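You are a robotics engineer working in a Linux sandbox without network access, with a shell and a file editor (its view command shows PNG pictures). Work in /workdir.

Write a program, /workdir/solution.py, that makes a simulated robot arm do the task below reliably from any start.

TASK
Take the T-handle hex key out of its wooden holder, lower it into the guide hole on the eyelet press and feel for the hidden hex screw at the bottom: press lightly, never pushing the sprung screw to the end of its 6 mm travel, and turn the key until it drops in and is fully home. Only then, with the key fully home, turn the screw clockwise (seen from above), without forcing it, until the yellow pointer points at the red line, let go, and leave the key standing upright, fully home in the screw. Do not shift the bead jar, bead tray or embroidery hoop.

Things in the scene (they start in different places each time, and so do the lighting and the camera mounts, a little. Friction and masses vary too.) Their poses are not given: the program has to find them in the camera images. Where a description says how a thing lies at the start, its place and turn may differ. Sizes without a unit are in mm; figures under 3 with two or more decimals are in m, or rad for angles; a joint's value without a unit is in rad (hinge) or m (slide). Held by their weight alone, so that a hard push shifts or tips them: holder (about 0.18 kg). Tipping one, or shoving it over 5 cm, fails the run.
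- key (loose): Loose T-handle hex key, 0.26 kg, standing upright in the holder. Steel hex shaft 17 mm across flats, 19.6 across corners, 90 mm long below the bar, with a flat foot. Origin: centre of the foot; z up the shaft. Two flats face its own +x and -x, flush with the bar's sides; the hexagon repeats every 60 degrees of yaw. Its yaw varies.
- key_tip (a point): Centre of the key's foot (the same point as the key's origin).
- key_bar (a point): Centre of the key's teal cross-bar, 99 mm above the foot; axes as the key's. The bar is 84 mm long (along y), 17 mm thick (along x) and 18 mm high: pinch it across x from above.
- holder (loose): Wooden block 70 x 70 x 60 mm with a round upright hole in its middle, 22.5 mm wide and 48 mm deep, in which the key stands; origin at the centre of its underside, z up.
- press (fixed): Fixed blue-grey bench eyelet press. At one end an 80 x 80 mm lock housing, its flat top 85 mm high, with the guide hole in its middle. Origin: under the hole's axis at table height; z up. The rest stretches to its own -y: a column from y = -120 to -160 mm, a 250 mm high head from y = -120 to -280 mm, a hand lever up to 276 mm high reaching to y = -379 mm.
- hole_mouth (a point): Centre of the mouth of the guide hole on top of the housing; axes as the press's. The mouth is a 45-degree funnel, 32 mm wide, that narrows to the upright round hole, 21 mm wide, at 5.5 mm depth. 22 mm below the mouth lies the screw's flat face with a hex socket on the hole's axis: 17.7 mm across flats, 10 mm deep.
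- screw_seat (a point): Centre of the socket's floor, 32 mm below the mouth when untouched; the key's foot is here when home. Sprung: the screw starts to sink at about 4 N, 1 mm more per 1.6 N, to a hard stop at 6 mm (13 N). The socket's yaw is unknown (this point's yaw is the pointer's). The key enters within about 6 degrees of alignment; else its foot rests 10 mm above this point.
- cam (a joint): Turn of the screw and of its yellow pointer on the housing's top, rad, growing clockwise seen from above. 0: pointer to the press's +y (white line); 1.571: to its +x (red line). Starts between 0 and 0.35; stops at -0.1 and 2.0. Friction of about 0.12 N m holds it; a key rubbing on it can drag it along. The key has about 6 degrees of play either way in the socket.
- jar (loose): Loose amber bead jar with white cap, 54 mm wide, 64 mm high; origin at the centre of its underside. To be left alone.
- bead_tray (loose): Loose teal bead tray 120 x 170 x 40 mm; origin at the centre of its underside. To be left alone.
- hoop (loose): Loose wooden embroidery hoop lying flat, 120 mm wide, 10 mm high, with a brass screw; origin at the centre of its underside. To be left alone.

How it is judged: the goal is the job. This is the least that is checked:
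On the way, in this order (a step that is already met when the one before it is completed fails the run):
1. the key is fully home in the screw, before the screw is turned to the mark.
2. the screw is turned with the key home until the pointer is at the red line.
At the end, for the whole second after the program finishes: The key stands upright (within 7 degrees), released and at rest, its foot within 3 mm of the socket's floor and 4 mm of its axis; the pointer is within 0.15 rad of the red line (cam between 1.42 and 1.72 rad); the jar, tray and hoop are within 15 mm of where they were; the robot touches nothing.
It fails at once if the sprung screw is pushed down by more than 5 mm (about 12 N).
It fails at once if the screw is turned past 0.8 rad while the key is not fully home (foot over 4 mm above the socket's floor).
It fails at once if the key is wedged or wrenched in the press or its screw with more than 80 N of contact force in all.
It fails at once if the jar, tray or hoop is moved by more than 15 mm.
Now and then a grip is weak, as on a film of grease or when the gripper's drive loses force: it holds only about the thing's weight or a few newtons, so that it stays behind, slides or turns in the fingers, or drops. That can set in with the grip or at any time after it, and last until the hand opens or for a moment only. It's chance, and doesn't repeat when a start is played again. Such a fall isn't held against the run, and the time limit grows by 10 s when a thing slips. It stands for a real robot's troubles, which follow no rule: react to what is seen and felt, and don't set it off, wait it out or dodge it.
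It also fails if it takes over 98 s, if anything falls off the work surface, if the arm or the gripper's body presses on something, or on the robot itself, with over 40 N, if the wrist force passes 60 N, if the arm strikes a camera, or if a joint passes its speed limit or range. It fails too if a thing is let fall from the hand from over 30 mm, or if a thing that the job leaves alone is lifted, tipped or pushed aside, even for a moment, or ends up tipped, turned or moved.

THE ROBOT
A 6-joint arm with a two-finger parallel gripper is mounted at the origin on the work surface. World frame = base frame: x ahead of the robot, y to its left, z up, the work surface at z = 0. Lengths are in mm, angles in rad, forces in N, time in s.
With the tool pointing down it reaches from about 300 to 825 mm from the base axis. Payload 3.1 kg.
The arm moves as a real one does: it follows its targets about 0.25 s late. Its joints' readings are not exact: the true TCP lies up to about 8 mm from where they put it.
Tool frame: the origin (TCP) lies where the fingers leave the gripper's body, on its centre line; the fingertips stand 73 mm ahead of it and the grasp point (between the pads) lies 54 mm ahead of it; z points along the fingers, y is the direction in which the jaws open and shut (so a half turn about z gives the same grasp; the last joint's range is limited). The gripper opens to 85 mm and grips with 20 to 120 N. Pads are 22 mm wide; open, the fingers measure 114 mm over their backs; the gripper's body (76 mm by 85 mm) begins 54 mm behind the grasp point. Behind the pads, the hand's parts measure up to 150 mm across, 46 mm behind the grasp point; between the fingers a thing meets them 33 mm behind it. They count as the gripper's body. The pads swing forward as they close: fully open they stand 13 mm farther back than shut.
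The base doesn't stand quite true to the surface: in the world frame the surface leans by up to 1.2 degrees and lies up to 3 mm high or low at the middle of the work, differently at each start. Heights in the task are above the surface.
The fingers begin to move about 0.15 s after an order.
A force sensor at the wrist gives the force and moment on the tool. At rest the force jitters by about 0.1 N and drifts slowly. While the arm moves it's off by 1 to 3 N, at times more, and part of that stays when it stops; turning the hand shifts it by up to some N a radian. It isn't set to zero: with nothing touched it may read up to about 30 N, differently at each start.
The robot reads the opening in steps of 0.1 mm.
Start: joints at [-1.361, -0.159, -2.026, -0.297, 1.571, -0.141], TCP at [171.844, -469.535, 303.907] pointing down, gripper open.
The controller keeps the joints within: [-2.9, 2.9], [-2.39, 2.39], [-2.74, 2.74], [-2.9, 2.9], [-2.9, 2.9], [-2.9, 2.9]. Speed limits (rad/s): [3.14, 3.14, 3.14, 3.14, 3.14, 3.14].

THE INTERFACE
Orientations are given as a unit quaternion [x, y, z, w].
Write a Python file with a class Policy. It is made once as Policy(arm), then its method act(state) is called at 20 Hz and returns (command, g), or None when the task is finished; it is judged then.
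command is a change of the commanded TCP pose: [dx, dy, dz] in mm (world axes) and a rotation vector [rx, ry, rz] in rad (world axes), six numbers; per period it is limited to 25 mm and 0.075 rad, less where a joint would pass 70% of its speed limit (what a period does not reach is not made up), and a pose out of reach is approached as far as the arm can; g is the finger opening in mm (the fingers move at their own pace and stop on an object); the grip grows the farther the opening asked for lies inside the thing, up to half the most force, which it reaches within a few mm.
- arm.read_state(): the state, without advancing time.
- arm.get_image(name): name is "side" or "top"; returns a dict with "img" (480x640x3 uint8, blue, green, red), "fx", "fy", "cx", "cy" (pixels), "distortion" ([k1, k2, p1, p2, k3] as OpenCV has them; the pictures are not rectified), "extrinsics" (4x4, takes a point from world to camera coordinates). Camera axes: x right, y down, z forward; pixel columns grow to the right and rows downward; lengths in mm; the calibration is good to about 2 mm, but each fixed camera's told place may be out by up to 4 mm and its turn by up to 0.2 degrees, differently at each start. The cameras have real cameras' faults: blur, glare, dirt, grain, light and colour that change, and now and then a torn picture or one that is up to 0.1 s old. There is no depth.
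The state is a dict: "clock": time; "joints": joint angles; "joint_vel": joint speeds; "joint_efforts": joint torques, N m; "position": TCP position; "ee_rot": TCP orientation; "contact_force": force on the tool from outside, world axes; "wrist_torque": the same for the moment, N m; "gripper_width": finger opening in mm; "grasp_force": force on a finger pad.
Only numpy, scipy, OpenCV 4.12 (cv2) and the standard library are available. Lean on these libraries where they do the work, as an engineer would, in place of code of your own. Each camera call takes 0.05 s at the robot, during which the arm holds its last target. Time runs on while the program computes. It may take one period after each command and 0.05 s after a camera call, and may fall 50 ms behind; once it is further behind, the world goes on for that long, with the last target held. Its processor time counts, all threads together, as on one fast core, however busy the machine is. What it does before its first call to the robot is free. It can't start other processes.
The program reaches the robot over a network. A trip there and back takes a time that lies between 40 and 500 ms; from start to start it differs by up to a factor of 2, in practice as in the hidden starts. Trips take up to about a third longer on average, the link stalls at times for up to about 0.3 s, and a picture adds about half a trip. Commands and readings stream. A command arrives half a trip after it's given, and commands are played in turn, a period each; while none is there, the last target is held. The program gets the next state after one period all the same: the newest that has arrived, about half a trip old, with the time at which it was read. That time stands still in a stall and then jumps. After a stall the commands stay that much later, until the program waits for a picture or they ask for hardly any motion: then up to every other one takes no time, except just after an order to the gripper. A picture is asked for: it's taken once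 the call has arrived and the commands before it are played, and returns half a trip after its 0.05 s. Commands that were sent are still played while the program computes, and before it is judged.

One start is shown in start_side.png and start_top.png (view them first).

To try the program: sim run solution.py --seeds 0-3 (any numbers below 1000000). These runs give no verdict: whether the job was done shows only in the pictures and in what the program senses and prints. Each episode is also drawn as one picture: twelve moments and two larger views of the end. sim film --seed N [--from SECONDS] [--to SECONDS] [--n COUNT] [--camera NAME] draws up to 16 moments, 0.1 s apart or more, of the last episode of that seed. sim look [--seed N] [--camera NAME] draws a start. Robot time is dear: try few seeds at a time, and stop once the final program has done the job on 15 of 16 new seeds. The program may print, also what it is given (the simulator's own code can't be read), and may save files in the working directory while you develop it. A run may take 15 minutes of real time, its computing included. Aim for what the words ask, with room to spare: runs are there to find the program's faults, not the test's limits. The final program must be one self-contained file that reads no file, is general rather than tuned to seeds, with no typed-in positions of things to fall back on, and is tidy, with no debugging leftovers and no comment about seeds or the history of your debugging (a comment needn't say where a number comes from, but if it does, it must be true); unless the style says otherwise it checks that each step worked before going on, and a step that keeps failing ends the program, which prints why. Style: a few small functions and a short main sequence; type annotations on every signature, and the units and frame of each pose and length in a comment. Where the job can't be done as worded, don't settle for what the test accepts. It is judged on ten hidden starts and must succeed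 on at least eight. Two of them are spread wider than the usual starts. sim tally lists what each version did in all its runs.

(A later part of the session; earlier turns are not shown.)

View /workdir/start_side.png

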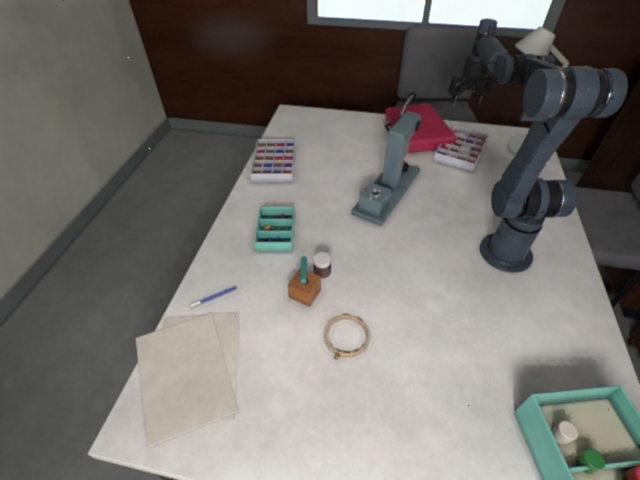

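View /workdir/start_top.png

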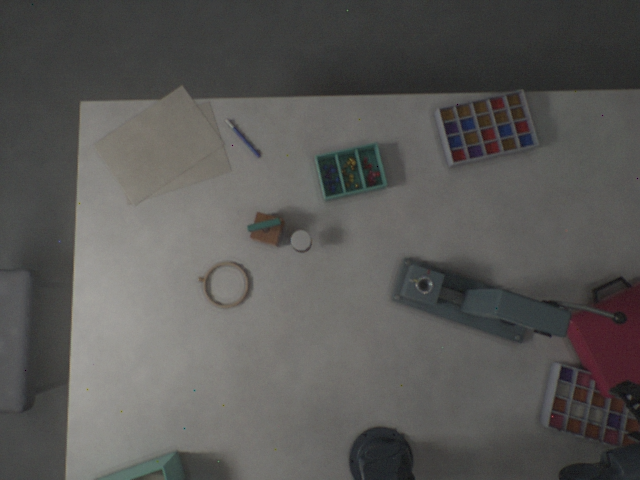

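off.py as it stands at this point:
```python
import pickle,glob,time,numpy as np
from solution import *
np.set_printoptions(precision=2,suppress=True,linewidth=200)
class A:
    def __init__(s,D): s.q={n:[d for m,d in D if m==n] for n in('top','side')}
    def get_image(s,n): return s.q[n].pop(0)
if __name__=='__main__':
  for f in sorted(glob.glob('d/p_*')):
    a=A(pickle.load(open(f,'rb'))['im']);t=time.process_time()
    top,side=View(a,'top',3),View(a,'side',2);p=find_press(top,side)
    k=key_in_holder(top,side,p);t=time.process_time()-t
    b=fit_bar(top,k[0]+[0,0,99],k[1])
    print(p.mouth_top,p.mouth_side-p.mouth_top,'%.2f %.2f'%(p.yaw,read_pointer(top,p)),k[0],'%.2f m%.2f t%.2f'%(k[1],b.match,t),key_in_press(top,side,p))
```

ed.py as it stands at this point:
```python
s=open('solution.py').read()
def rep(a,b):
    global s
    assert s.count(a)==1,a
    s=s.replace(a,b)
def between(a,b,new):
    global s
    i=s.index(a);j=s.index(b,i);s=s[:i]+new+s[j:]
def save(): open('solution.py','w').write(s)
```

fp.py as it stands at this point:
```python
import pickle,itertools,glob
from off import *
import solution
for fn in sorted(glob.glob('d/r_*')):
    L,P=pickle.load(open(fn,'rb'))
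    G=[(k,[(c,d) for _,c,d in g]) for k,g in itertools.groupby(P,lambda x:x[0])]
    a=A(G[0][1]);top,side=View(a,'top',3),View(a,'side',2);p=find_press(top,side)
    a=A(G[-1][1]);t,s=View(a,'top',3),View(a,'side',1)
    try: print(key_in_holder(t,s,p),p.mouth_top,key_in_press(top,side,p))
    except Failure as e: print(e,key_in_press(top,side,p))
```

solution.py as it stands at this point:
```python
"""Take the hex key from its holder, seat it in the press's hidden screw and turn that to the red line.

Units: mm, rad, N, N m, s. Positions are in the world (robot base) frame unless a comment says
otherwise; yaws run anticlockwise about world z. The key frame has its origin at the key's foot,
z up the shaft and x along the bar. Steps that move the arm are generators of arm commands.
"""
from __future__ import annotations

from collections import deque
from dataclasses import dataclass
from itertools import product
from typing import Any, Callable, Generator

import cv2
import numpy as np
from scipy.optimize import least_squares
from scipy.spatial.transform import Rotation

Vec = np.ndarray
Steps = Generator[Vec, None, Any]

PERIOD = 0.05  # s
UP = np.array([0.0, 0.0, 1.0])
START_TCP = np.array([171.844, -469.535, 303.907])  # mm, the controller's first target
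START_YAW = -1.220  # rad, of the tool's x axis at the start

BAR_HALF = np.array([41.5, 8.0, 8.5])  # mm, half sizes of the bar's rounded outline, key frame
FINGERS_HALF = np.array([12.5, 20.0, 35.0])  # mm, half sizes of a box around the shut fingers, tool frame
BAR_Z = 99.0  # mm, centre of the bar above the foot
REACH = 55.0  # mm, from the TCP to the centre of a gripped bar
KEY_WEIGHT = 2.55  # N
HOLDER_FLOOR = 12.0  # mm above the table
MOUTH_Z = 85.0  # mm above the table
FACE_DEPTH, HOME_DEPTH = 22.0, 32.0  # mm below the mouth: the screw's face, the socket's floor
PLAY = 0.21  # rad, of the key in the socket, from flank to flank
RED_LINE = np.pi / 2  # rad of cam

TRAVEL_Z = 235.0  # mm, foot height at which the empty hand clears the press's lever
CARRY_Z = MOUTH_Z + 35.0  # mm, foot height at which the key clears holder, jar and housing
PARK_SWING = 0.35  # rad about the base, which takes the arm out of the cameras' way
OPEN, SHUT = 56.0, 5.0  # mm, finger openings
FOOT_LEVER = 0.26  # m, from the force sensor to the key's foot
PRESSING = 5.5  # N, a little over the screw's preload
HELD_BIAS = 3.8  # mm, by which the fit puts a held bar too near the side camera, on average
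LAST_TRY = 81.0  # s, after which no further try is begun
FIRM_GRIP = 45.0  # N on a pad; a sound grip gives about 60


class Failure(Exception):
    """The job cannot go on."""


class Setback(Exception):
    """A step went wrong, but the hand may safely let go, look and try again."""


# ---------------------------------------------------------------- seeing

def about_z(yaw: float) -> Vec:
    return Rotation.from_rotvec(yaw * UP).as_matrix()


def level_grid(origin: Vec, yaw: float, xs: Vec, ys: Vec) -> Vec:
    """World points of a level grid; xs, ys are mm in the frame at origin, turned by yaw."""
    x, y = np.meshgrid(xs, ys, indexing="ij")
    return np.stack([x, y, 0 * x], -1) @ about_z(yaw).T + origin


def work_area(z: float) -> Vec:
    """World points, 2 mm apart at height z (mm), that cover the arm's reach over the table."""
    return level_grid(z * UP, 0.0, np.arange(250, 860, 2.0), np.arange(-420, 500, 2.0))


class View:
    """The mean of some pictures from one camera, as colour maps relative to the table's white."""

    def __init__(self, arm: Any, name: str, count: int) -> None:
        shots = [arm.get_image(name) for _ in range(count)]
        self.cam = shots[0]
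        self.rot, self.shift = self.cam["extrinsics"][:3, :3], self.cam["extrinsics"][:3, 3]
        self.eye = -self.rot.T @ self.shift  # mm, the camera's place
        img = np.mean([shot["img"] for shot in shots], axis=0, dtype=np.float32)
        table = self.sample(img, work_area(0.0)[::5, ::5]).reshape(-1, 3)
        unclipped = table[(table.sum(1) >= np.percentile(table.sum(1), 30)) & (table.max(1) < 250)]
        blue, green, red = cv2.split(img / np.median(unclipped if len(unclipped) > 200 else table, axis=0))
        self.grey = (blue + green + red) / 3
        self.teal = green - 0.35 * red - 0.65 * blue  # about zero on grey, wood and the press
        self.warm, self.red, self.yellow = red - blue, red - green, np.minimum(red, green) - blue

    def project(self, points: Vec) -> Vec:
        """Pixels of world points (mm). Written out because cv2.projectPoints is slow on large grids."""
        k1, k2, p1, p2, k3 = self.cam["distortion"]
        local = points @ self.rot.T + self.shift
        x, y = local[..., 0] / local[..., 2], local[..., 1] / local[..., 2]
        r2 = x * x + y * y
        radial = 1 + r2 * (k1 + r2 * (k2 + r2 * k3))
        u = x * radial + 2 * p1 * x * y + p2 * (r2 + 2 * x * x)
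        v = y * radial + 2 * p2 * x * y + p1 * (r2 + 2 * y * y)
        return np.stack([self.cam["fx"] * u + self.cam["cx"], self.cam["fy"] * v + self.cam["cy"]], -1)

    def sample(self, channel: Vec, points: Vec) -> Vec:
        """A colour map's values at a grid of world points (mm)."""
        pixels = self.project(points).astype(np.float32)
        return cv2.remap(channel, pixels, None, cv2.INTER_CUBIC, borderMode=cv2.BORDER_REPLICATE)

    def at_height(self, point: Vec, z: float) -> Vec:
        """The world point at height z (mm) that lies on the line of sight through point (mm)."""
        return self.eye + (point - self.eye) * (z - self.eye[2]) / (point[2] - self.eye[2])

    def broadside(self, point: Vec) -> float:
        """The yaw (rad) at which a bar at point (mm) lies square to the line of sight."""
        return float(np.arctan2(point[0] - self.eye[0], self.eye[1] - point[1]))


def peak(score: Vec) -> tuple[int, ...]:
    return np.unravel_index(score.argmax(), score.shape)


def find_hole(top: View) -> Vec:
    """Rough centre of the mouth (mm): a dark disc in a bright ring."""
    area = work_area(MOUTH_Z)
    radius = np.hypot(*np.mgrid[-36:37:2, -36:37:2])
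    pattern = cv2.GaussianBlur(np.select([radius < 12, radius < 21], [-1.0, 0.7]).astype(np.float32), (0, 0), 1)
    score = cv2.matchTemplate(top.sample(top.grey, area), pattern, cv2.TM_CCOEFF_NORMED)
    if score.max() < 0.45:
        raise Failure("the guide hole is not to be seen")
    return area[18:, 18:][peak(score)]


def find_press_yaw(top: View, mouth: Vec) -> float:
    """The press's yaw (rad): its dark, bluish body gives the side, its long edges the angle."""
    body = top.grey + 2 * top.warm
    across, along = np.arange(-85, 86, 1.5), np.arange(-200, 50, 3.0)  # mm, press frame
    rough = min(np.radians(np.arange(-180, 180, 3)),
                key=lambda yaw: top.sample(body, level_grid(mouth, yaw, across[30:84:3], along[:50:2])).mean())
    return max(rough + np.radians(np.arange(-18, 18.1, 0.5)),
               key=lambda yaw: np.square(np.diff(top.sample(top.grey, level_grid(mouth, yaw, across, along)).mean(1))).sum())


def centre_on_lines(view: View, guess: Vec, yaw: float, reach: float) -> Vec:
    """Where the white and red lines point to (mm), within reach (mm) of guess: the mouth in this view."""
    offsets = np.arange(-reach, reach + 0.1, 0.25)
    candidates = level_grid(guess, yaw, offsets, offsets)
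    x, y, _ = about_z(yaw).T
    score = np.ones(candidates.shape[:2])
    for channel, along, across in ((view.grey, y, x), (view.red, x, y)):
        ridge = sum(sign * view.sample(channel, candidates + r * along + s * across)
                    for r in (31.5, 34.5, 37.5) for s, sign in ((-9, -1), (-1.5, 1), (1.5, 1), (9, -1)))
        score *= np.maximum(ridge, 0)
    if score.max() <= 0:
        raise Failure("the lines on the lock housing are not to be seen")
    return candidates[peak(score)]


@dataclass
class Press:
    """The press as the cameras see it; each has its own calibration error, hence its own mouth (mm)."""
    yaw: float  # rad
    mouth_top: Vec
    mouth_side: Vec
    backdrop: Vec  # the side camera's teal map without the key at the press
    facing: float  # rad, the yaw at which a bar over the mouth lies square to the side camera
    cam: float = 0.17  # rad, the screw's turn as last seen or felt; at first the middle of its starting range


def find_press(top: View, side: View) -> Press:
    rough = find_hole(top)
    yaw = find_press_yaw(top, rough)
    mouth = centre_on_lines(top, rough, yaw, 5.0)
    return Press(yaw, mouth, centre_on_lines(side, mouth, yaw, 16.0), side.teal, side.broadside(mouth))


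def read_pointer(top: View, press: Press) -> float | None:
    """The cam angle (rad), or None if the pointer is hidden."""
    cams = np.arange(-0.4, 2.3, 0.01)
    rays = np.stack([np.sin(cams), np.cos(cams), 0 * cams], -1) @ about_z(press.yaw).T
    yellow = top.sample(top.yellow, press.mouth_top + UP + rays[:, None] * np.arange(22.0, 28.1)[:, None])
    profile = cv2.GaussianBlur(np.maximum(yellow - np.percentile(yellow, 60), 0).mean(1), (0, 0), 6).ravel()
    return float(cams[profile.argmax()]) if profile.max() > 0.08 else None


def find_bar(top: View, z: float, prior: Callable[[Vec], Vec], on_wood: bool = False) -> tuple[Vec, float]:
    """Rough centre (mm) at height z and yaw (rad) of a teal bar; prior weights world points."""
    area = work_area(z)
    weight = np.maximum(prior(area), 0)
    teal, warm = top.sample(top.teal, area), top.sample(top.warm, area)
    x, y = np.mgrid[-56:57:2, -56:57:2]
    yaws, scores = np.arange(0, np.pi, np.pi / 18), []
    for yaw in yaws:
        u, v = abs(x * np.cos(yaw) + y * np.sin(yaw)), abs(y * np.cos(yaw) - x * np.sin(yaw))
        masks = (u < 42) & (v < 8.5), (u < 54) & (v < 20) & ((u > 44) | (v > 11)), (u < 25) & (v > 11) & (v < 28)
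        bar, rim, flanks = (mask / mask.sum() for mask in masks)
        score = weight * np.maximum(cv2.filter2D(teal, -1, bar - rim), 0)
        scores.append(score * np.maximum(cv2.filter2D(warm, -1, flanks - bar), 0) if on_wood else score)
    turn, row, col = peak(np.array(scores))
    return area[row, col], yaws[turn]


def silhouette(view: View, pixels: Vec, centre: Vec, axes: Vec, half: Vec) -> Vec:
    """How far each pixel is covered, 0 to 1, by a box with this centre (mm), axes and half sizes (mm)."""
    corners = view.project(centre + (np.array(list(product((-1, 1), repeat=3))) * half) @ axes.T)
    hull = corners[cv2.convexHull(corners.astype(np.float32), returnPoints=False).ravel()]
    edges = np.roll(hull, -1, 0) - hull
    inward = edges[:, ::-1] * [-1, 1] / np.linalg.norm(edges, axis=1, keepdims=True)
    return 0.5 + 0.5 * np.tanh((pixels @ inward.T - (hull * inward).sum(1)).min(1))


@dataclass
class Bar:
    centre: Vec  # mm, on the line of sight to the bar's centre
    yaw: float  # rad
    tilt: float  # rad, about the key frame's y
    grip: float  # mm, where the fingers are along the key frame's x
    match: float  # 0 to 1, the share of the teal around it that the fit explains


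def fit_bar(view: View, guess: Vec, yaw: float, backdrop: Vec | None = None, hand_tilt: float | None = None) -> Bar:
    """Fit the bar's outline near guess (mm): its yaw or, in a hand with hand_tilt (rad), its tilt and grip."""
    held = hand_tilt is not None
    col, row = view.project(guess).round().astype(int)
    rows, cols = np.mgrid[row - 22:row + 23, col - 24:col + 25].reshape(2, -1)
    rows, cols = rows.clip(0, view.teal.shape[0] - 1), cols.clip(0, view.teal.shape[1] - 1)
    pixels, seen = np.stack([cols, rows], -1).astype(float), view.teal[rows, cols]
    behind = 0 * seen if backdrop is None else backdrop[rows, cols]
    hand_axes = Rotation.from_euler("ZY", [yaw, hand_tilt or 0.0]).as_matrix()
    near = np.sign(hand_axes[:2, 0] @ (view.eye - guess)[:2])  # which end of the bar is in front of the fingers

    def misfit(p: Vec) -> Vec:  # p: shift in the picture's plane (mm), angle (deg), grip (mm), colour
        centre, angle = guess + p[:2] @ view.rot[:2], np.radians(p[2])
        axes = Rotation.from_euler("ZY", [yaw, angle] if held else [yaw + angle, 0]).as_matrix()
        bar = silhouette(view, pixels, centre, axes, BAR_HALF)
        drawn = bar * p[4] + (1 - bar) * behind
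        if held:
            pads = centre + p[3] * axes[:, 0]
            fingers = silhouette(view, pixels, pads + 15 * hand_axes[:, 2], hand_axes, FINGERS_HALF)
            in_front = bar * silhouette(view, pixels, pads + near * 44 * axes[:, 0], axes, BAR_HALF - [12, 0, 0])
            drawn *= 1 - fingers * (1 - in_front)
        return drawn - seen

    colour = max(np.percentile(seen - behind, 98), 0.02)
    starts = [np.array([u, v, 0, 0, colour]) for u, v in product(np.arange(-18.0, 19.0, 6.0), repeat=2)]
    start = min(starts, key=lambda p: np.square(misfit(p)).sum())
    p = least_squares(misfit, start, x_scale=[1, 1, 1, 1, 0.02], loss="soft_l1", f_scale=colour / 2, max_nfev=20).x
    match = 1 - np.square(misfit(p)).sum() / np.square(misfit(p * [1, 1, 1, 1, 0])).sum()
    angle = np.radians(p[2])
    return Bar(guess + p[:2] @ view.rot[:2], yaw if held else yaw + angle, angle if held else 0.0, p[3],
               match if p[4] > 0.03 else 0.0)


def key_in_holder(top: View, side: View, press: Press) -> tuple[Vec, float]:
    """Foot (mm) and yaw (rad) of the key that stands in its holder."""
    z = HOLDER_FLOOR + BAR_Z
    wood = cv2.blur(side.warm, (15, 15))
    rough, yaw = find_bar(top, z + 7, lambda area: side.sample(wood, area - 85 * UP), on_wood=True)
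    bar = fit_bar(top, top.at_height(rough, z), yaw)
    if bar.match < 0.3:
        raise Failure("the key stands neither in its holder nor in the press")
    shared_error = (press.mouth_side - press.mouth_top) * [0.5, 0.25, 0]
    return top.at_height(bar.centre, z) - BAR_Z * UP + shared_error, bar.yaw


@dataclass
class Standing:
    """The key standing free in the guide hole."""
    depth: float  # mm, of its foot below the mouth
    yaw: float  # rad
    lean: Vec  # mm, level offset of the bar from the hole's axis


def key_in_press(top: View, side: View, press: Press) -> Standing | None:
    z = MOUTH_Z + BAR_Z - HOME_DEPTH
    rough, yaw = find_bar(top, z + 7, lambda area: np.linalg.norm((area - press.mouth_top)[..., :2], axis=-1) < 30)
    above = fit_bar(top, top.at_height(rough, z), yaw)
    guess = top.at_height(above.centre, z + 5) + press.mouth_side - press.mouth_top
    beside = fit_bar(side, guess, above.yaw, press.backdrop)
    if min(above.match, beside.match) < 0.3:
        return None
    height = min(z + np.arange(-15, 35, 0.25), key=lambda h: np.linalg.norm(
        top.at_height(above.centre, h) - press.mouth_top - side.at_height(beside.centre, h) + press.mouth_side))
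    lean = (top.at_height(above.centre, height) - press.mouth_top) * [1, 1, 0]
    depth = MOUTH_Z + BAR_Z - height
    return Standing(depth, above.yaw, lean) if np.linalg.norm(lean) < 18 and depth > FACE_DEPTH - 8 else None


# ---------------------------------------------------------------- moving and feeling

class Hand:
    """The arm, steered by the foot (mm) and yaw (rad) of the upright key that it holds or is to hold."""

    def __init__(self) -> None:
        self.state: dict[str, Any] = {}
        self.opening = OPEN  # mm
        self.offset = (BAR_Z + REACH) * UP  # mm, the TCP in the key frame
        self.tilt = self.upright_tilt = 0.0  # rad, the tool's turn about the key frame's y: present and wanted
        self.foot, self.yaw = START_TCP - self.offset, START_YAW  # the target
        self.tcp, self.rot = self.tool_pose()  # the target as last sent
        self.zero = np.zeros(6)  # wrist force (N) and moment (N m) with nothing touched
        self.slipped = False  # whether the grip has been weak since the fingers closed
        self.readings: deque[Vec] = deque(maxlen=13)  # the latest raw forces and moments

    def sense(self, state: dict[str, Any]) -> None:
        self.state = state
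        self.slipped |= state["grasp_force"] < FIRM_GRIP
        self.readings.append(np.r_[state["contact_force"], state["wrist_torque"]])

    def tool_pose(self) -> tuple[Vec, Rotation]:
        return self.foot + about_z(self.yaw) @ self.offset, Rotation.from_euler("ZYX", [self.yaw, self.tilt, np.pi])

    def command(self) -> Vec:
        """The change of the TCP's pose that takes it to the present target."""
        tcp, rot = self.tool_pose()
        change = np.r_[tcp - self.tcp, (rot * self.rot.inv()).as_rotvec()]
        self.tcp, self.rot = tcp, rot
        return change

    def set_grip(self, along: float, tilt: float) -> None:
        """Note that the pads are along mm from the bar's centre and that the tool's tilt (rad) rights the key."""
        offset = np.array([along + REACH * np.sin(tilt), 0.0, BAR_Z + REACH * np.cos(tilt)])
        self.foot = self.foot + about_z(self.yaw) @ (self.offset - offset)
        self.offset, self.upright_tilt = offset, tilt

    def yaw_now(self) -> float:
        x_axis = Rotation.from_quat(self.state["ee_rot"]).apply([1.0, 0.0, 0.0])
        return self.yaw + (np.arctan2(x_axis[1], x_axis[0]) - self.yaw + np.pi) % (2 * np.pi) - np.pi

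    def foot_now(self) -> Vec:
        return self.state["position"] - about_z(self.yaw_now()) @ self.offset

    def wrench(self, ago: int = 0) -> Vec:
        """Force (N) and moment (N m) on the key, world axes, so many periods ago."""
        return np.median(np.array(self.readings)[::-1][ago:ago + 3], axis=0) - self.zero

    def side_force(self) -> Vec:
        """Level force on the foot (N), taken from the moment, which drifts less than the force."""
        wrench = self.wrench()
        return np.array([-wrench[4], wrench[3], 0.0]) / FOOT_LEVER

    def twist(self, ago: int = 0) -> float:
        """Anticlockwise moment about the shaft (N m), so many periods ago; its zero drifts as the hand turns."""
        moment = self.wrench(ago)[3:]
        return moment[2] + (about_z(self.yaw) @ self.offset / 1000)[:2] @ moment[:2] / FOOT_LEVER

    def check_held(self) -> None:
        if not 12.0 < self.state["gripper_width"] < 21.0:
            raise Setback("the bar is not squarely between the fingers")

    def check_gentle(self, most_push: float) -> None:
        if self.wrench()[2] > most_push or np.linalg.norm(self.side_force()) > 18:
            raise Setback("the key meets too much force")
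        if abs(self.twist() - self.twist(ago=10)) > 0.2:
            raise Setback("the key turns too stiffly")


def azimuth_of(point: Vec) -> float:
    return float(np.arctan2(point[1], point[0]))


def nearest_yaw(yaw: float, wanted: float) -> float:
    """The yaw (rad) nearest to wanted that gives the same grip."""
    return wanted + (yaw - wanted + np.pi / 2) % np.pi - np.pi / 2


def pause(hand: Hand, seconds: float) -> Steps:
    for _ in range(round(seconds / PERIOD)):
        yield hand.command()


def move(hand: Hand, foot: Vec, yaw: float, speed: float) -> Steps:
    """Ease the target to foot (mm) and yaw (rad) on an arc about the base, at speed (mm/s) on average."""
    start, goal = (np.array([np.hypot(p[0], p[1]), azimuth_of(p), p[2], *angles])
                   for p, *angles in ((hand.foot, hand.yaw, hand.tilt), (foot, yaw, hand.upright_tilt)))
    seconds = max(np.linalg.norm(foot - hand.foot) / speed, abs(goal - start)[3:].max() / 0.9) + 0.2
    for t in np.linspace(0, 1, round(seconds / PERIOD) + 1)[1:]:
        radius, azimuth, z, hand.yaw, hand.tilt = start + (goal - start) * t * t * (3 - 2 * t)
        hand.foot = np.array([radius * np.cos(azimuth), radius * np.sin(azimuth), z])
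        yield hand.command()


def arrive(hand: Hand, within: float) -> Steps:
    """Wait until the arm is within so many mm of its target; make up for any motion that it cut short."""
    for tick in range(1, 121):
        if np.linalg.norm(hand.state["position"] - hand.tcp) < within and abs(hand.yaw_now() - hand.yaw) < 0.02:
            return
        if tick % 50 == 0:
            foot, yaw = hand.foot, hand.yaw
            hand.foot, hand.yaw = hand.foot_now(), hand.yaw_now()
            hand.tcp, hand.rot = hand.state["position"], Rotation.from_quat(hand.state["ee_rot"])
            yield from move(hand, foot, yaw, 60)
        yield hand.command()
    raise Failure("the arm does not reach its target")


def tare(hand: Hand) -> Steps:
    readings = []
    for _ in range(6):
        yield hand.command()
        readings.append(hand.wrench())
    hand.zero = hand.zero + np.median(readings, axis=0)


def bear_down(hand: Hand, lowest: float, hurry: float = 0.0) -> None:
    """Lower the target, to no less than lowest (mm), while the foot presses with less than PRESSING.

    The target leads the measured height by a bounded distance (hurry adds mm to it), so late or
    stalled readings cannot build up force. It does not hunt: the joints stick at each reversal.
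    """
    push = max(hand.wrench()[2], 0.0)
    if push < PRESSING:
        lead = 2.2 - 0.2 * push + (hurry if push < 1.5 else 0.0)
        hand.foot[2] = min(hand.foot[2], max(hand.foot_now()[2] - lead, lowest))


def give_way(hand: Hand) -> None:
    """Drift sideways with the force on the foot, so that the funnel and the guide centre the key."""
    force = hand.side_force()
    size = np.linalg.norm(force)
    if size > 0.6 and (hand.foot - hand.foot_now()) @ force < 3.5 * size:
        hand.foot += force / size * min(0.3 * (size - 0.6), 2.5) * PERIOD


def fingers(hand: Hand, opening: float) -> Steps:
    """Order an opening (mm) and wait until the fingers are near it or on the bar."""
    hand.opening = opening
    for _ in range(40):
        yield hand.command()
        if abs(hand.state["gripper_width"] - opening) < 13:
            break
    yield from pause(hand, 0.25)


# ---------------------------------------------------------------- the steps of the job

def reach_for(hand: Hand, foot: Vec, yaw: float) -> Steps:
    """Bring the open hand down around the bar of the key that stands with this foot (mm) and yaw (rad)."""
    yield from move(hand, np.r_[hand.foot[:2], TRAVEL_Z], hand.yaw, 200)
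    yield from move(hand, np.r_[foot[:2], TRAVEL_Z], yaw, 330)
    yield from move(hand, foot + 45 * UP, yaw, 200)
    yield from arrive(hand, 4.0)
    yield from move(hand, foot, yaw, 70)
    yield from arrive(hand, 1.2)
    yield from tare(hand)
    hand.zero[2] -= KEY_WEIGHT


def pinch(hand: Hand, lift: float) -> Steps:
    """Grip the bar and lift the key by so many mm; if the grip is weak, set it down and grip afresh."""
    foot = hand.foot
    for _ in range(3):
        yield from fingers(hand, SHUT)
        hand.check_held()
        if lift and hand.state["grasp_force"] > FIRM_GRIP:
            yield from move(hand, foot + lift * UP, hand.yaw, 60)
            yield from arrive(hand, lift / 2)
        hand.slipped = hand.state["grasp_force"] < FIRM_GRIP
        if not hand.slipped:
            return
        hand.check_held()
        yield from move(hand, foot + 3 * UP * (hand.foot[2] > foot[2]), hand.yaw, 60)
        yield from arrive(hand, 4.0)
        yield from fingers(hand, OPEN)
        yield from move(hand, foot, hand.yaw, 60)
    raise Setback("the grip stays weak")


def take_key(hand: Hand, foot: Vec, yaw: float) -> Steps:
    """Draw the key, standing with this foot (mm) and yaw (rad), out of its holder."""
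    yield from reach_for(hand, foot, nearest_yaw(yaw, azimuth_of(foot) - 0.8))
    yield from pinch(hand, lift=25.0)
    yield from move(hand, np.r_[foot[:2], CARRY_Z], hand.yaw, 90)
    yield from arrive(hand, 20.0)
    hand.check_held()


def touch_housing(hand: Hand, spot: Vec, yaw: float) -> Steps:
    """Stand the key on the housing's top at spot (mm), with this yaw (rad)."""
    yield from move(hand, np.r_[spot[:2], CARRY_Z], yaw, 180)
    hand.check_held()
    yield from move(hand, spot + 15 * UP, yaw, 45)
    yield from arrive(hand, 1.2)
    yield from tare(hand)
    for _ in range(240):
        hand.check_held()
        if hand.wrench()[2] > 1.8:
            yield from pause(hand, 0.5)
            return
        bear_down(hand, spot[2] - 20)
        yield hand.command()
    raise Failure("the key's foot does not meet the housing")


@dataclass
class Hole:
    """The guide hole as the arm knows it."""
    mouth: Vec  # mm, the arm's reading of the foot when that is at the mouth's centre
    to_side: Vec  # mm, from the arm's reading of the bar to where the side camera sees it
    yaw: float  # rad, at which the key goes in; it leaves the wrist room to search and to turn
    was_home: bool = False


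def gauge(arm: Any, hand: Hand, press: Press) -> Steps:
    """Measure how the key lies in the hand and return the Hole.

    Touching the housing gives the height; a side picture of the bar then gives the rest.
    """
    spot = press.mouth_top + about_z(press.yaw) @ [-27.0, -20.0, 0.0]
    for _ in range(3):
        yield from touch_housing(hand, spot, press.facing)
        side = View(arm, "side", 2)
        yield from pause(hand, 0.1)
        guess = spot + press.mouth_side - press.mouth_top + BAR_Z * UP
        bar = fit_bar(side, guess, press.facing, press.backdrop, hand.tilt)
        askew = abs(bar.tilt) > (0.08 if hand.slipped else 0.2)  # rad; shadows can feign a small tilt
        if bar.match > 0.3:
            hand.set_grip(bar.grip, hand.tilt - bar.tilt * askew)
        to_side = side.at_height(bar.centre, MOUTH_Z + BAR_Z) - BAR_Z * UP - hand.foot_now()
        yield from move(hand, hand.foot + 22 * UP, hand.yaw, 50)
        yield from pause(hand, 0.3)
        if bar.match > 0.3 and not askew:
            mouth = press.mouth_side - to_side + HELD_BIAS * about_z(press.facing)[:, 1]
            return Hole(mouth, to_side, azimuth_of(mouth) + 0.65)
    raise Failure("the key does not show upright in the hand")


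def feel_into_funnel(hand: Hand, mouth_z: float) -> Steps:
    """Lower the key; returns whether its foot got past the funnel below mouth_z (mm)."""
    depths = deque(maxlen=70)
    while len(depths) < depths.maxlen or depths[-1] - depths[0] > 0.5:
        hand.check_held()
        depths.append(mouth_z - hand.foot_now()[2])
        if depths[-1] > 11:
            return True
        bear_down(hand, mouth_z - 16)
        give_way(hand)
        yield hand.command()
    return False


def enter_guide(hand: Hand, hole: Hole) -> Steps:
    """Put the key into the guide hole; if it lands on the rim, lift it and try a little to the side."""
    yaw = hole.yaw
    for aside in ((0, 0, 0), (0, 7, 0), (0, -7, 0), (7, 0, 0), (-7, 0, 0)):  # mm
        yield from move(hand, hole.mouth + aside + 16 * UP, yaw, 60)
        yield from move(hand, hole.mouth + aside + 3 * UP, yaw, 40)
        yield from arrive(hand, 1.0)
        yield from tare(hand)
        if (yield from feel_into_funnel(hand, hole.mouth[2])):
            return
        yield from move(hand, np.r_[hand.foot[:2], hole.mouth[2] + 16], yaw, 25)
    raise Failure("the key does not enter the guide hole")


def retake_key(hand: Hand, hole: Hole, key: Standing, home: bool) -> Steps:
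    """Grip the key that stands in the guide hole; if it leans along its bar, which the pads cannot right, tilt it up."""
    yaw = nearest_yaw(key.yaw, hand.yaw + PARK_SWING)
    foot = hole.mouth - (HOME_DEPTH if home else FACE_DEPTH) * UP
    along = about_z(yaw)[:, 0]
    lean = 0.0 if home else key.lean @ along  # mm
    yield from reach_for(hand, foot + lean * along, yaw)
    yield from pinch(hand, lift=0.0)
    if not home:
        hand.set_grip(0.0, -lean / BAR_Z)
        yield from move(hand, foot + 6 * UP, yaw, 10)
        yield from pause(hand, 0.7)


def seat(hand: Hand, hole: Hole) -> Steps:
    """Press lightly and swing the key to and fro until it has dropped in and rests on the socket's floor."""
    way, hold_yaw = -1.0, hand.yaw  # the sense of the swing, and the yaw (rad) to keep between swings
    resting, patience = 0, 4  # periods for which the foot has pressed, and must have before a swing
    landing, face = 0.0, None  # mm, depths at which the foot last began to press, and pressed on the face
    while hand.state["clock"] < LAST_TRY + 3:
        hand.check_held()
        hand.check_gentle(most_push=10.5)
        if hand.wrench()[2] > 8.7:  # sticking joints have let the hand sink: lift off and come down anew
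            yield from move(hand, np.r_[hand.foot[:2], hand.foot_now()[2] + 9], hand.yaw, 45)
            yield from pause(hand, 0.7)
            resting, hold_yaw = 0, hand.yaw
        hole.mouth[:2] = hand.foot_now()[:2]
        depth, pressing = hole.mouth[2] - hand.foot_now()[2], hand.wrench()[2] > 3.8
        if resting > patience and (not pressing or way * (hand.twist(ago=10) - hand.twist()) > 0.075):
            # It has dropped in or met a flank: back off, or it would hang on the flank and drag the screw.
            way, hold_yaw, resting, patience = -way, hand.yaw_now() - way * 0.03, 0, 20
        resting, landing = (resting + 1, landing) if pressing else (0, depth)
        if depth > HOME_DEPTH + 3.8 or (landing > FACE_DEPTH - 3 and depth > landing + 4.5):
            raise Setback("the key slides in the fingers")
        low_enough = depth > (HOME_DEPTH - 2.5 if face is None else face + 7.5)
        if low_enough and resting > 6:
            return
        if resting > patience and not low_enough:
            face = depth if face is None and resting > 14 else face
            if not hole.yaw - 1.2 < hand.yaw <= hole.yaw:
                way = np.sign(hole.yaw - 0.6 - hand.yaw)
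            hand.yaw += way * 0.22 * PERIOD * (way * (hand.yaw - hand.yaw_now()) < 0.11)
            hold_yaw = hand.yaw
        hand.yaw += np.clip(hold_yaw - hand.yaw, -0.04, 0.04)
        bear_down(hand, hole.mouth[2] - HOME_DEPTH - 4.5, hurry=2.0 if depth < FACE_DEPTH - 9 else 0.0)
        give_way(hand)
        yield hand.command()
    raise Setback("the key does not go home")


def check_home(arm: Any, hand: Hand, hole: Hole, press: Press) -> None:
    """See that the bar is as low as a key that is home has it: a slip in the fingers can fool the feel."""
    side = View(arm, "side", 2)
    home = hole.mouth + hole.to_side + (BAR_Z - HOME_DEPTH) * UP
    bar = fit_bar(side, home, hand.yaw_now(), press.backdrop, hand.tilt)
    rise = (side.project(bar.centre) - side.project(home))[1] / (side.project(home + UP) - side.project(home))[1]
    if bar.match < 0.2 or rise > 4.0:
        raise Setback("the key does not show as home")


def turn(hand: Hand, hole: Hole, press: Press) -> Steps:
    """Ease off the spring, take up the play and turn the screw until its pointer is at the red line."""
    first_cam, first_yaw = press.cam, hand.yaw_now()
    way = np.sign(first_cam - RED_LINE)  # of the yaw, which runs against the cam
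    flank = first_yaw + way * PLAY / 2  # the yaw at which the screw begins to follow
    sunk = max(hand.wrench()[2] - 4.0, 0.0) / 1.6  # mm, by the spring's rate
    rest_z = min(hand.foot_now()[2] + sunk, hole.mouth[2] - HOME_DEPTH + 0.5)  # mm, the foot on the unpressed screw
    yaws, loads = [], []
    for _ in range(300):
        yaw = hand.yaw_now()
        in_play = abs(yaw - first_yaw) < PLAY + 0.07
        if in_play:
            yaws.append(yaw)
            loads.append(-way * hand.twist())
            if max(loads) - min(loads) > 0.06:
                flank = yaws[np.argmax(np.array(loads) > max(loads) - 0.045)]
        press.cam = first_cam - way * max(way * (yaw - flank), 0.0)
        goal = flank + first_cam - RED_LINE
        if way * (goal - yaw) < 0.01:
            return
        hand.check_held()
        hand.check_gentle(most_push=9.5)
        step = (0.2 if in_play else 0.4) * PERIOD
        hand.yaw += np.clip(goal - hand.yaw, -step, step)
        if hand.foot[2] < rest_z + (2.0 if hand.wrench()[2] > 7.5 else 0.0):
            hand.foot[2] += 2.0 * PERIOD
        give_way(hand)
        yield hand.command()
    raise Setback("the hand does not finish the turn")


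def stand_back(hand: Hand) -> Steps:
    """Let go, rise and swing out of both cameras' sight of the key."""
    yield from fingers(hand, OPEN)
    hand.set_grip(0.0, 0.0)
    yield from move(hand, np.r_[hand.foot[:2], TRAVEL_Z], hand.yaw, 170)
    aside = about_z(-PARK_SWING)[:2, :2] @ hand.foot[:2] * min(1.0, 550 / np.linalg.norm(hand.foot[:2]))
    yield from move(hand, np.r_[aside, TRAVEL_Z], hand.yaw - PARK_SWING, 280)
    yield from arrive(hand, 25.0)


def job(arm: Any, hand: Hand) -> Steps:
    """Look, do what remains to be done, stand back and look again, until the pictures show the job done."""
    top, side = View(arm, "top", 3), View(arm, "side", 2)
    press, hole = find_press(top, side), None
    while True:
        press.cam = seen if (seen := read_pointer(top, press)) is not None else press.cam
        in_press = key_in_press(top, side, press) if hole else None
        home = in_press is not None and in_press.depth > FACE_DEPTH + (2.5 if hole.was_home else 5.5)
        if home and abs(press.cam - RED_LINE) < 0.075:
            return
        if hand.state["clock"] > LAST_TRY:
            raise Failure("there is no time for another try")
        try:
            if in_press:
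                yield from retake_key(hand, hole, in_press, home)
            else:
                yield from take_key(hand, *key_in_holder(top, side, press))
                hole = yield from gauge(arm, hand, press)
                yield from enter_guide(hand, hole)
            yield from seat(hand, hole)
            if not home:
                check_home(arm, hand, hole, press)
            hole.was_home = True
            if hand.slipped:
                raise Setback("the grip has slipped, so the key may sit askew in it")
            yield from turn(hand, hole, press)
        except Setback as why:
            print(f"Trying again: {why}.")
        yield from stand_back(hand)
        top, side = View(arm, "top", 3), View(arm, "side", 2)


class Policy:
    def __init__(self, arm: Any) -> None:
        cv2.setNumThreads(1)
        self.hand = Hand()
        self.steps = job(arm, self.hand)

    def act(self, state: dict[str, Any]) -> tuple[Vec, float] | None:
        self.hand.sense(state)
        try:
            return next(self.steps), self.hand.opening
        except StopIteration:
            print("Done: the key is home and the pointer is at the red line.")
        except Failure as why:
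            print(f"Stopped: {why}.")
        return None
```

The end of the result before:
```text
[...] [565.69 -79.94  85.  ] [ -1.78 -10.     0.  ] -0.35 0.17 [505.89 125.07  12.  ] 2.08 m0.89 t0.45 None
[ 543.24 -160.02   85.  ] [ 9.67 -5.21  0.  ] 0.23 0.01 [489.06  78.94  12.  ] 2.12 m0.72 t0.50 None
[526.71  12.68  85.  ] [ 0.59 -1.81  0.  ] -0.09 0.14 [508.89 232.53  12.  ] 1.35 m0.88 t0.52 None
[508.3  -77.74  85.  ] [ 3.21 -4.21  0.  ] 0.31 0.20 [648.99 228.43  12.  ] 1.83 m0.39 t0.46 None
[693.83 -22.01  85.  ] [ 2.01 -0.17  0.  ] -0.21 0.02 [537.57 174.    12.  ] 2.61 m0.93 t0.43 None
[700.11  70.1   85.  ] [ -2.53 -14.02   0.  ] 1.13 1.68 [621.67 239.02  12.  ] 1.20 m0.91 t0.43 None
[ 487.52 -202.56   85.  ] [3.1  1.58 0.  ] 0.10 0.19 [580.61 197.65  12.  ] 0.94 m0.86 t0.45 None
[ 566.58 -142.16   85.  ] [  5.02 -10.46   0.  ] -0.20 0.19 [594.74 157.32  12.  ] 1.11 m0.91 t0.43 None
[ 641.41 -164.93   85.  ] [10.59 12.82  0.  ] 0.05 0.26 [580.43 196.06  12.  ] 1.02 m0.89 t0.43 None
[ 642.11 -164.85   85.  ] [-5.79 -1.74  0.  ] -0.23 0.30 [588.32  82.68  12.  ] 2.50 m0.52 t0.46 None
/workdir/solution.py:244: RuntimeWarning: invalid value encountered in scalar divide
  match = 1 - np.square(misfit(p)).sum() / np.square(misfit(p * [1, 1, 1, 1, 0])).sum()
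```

```bash
cd /workdir; cat > bad.py <<'E'
from off import *
fs=sorted(glob.glob('d/p_*'))[12:];R=[]
for i in (19,22,17):
    D=pickle.load(open(fs[i],'rb'))['im'];a=A(D);top,side=View(a,'top',3),View(a,'side',2);p=find_press(top,side)
    T=[D[0][1]['img'],D[1][1]['img']]
    im=np.mean([d['img'] for n,d in D if n=='side'],0).astype(np.float32)
    g=level_grid(p.mouth_side,p.yaw,np.arange(60,-60,-.25),np.arange(60,-60,-.25));c=side.sample(im,g);cv2.circle(c,(240,240),64,(0,255,0))
    R.append(np.hstack(T+[np.clip(c,0,255).astype(np.uint8)]))
cv2.imwrite('m.png',np.vstack(R))
E
python3 bad.py
```

View /workdir/m.png

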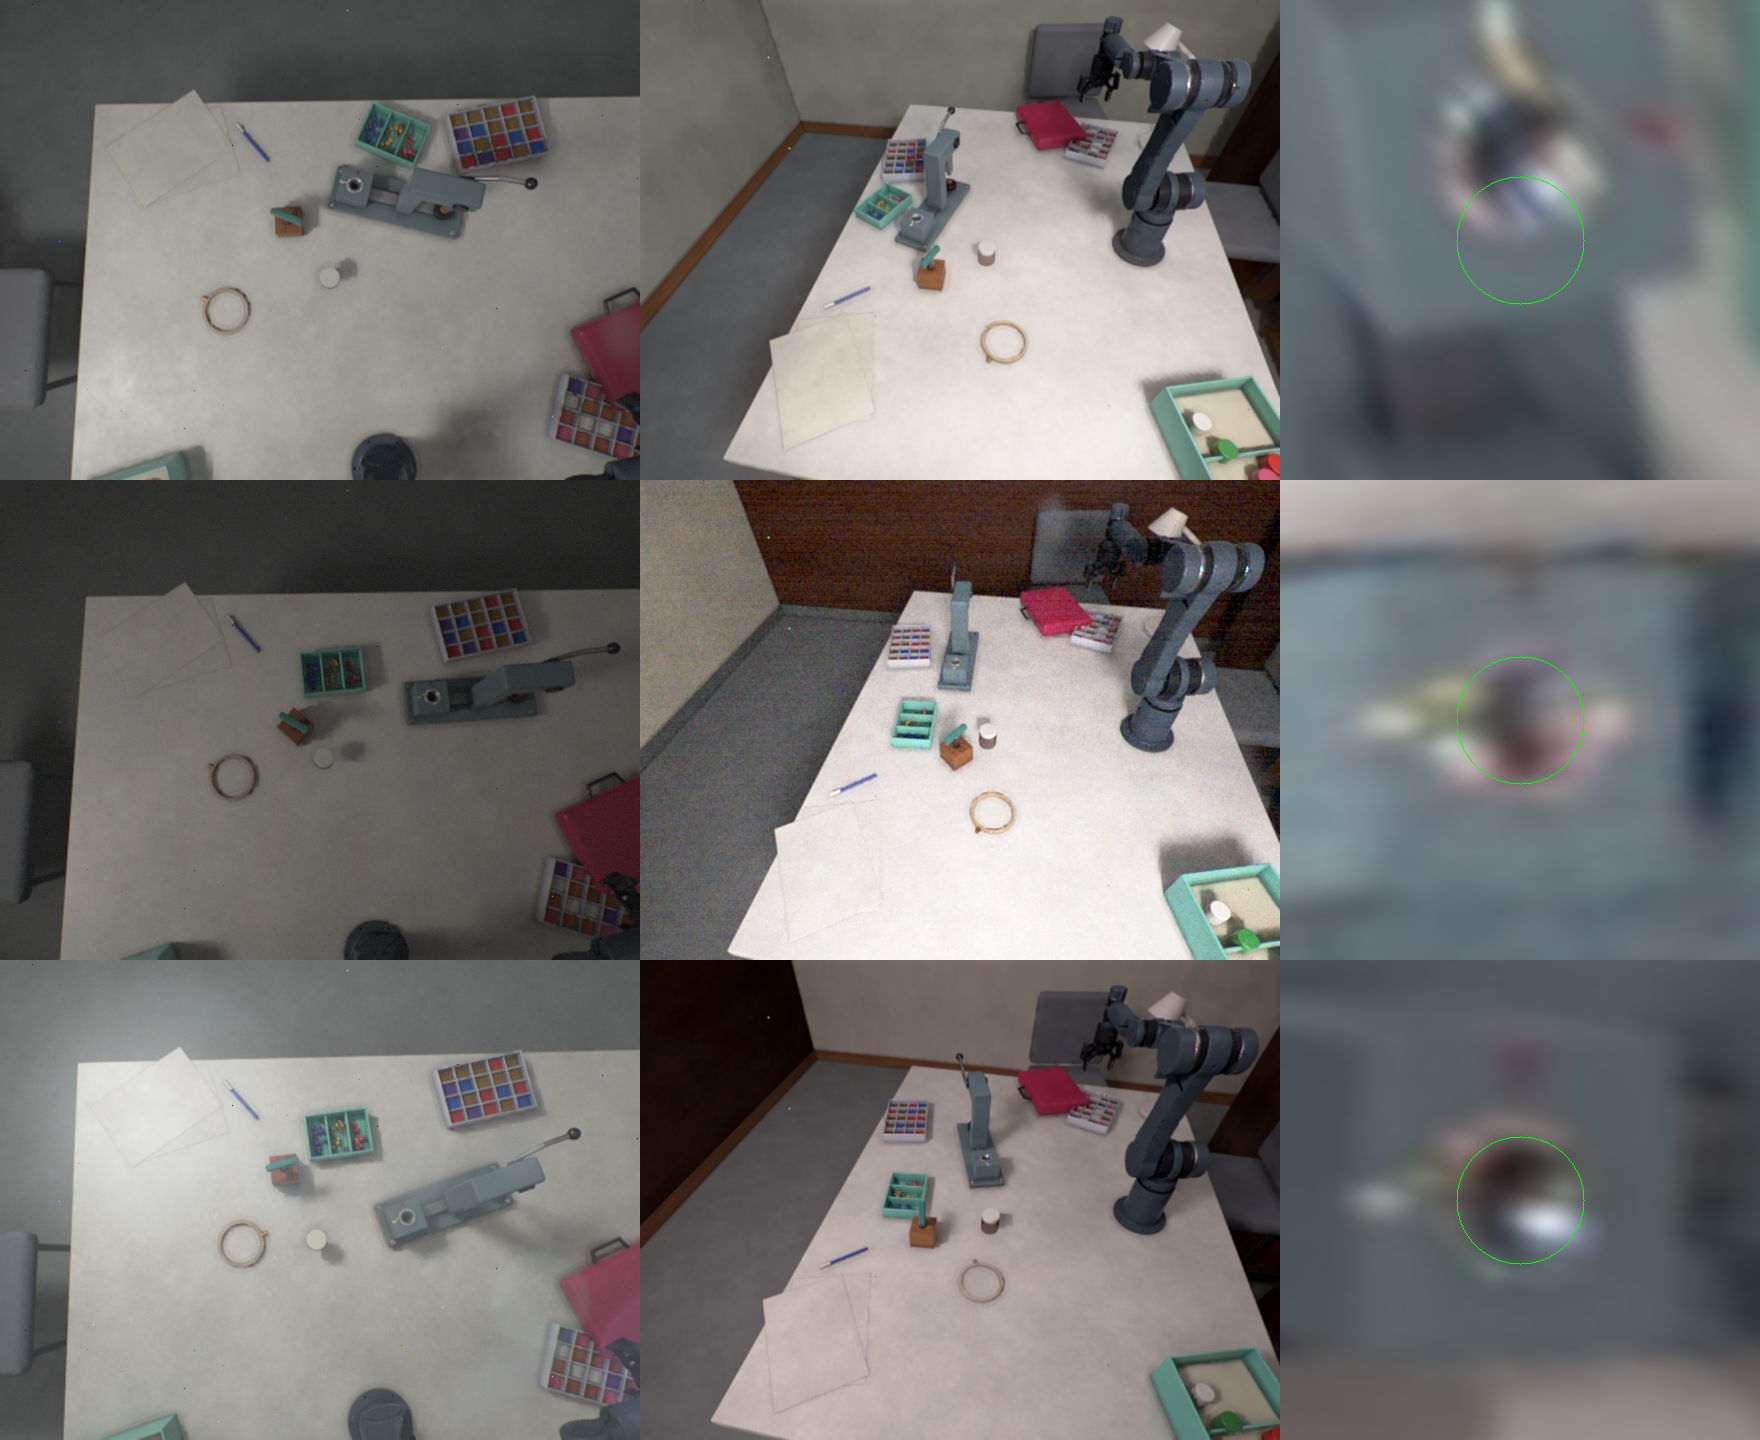

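```bash
cd /workdir; python3 off.py 2>/dev/null > before.txt; python3 - <<'E'
from ed import *
between("def find_press_yaw(","@dataclass\nclass Press",'''def line_score(view: View, mouths: Vec, yaw: float) -> Vec:
    """How well the white and red lines show for a grid of places of the mouth (mm) and a press at yaw (rad)."""
    x, y, _ = about_z(yaw).T
    score = np.ones(mouths.shape[:2])
    for channel, along, across in ((view.grey, y, x), (view.red, x, y)):
        ridge = sum(sign * view.sample(channel, mouths + r * along + s * across)
                    for r in (31.5, 34.5, 37.5) for s, sign in ((-9, -1), (-1.5, 1), (1.5, 1), (9, -1)))
        score *= np.maximum(ridge, 0)
    return score


def find_press_yaw(top: View, mouth: Vec) -> float:
    """The press's yaw (rad): roughly from the lines on the housing, then from its long edges."""
    nearby = level_grid(mouth, 0.0, np.arange(-2.0, 2.1), np.arange(-2.0, 2.1))
    rough = max(np.radians(np.arange(-180, 180, 4)), key=lambda yaw: line_score(top, nearby, yaw).max())

    def sharpness(yaw: float) -> float:
        strip = level_grid(mouth, yaw, np.arange(-85, 86, 1.5), np.arange(-200, 50, 3.0))
        return np.square(np.diff(top.sample(top.grey, strip).mean(1))).sum()

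    return max(rough + np.radians(np.arange(-12, 12.1, 0.5)), key=sharpness)


def centre_on_lines(view: View, guess: Vec, yaw: float, reach: float) -> Vec:
    """Where the white and red lines point to (mm), within reach (mm) of guess: the mouth in this view."""
    offsets = np.arange(-reach, reach + 0.1, 0.25)
    candidates = level_grid(guess, yaw, offsets, offsets)
    score = line_score(view, candidates, yaw)
    if score.max() <= 0:
        raise Failure("the lines on the lock housing are not to be seen")
    return candidates[peak(score)]


''')
rep("yaw, 16.0), side.teal","yaw, 18.0), side.teal")
between("    match = 1 - np.square","def key_in_holder",'''    centre, angle = guess + p[:2] @ view.rot[:2], np.radians(p[2])
    close = silhouette(view, pixels, centre, hand_axes, BAR_HALF + 10) > 0.5
    left, whole = (np.square(misfit(q)[close]).sum() for q in (p, p * [1, 1, 1, 1, 0]))
    match = 1 - left / whole if p[4] > 0.03 and whole > 0 else 0.0
    return Bar(centre, yaw if held else yaw + angle, angle if held else 0.0, p[3], match)


''')
rep("    turn, row, col = peak(np.array(scores))\n    return area[row, col], yaws[turn]","    best, row, col = peak(np.array(scores))\n    return area[row, col], yaws[best]")
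rep('''def key_in_press(top: View, side: View, press: Press) -> Standing | None:
''','''def key_in_press(top: View, side: View, press: Press) -> Standing | None:
    """The key, if it stands in the guide hole; its height is where the two lines of sight meet."""
''')
rep("    if bar.match < 0.3:\n        raise Failure(\"the key stands","    if bar.match < 0.5:\n        raise Failure(\"the key stands")
rep("    shared_error = (press.mouth_side - press.mouth_top) * [0.5, 0.25, 0]\n    return top.at_height(bar.centre, z) - BAR_Z * UP + shared_error, bar.yaw",
"    blend = (press.mouth_side - press.mouth_top) * [0.5, 0.25, 0]  # mm, averages the two cameras' errors\n    return top.at_height(bar.centre, z) - BAR_Z * UP + blend, bar.yaw")
rep('''        press.cam = seen if (seen := read_pointer(top, press)) is not None else press.cam
''','''        seen = read_pointer(top, press)
        press.cam = press.cam if seen is None else seen
''')
rep('''< 0.075:
            return
''','''< 0.075:
            print(f"Done: the key is home and the pointer is {'felt' if seen is None else 'seen'} at {press.cam:.2f} rad.")
            return
''')
rep('''            return next(self.steps), self.hand.opening
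        except StopIteration:
            print("Done: the key is home and the pointer is at the red line.")
        except Failure as why:
            print(f"Stopped: {why}.")
        return None
''','''            command = next(self.steps, None)
        except Failure as why:
            print(f"Stopped: {why}.")
            return None
        return None if command is None else (command, self.hand.opening)
''')
save()
E
python3 off.py > after.txt; diff <(cut -d't' -f1 before.txt | sed 's/ m.*//') <(sed 's/ m.*//' after.txt); grep -o "m[-0-9.]*" after.txt | sort | head -4; grep -c None after.txt; python3 fp.py | sort | uniq -c
```

```text
32c32
< [700.11  70.1   85.  ] [ -2.53 -14.02   0.  ] 1.13 1.68 [621.67 239.02  12.  ] 1.20
---
> [708.49  70.61  85.  ] [-1.15  3.64  0.  ] -0.24 0.01 [622.36 243.43  12.  ] 1.20
m0.58
m0.75
m0.76
m0.83
36
      1 (array([523.98, 261.26,  12.  ]), np.float64(0.22418875585673184)) [557.08  42.71  85.  ] None
      1 (array([694.42, 174.4 ,  12.  ]), np.float64(3.467390709260588)) [480.64  38.69  85.  ] None
      1 (array([734.76, 194.58,  12.  ]), np.float64(0.8233826653998176)) [ 570.97 -120.89   85.  ] None
      1 (array([761.23,  58.31,  12.  ]), np.float64(1.2179821635144814)) [460.62 -37.97  85.  ] None
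      1 (array([761.39,  57.98,  12.  ]), np.float64(1.2024590689959411)) [460.62 -37.97  85.  ] None
     34 the key stands neither in its holder nor in the press None
```

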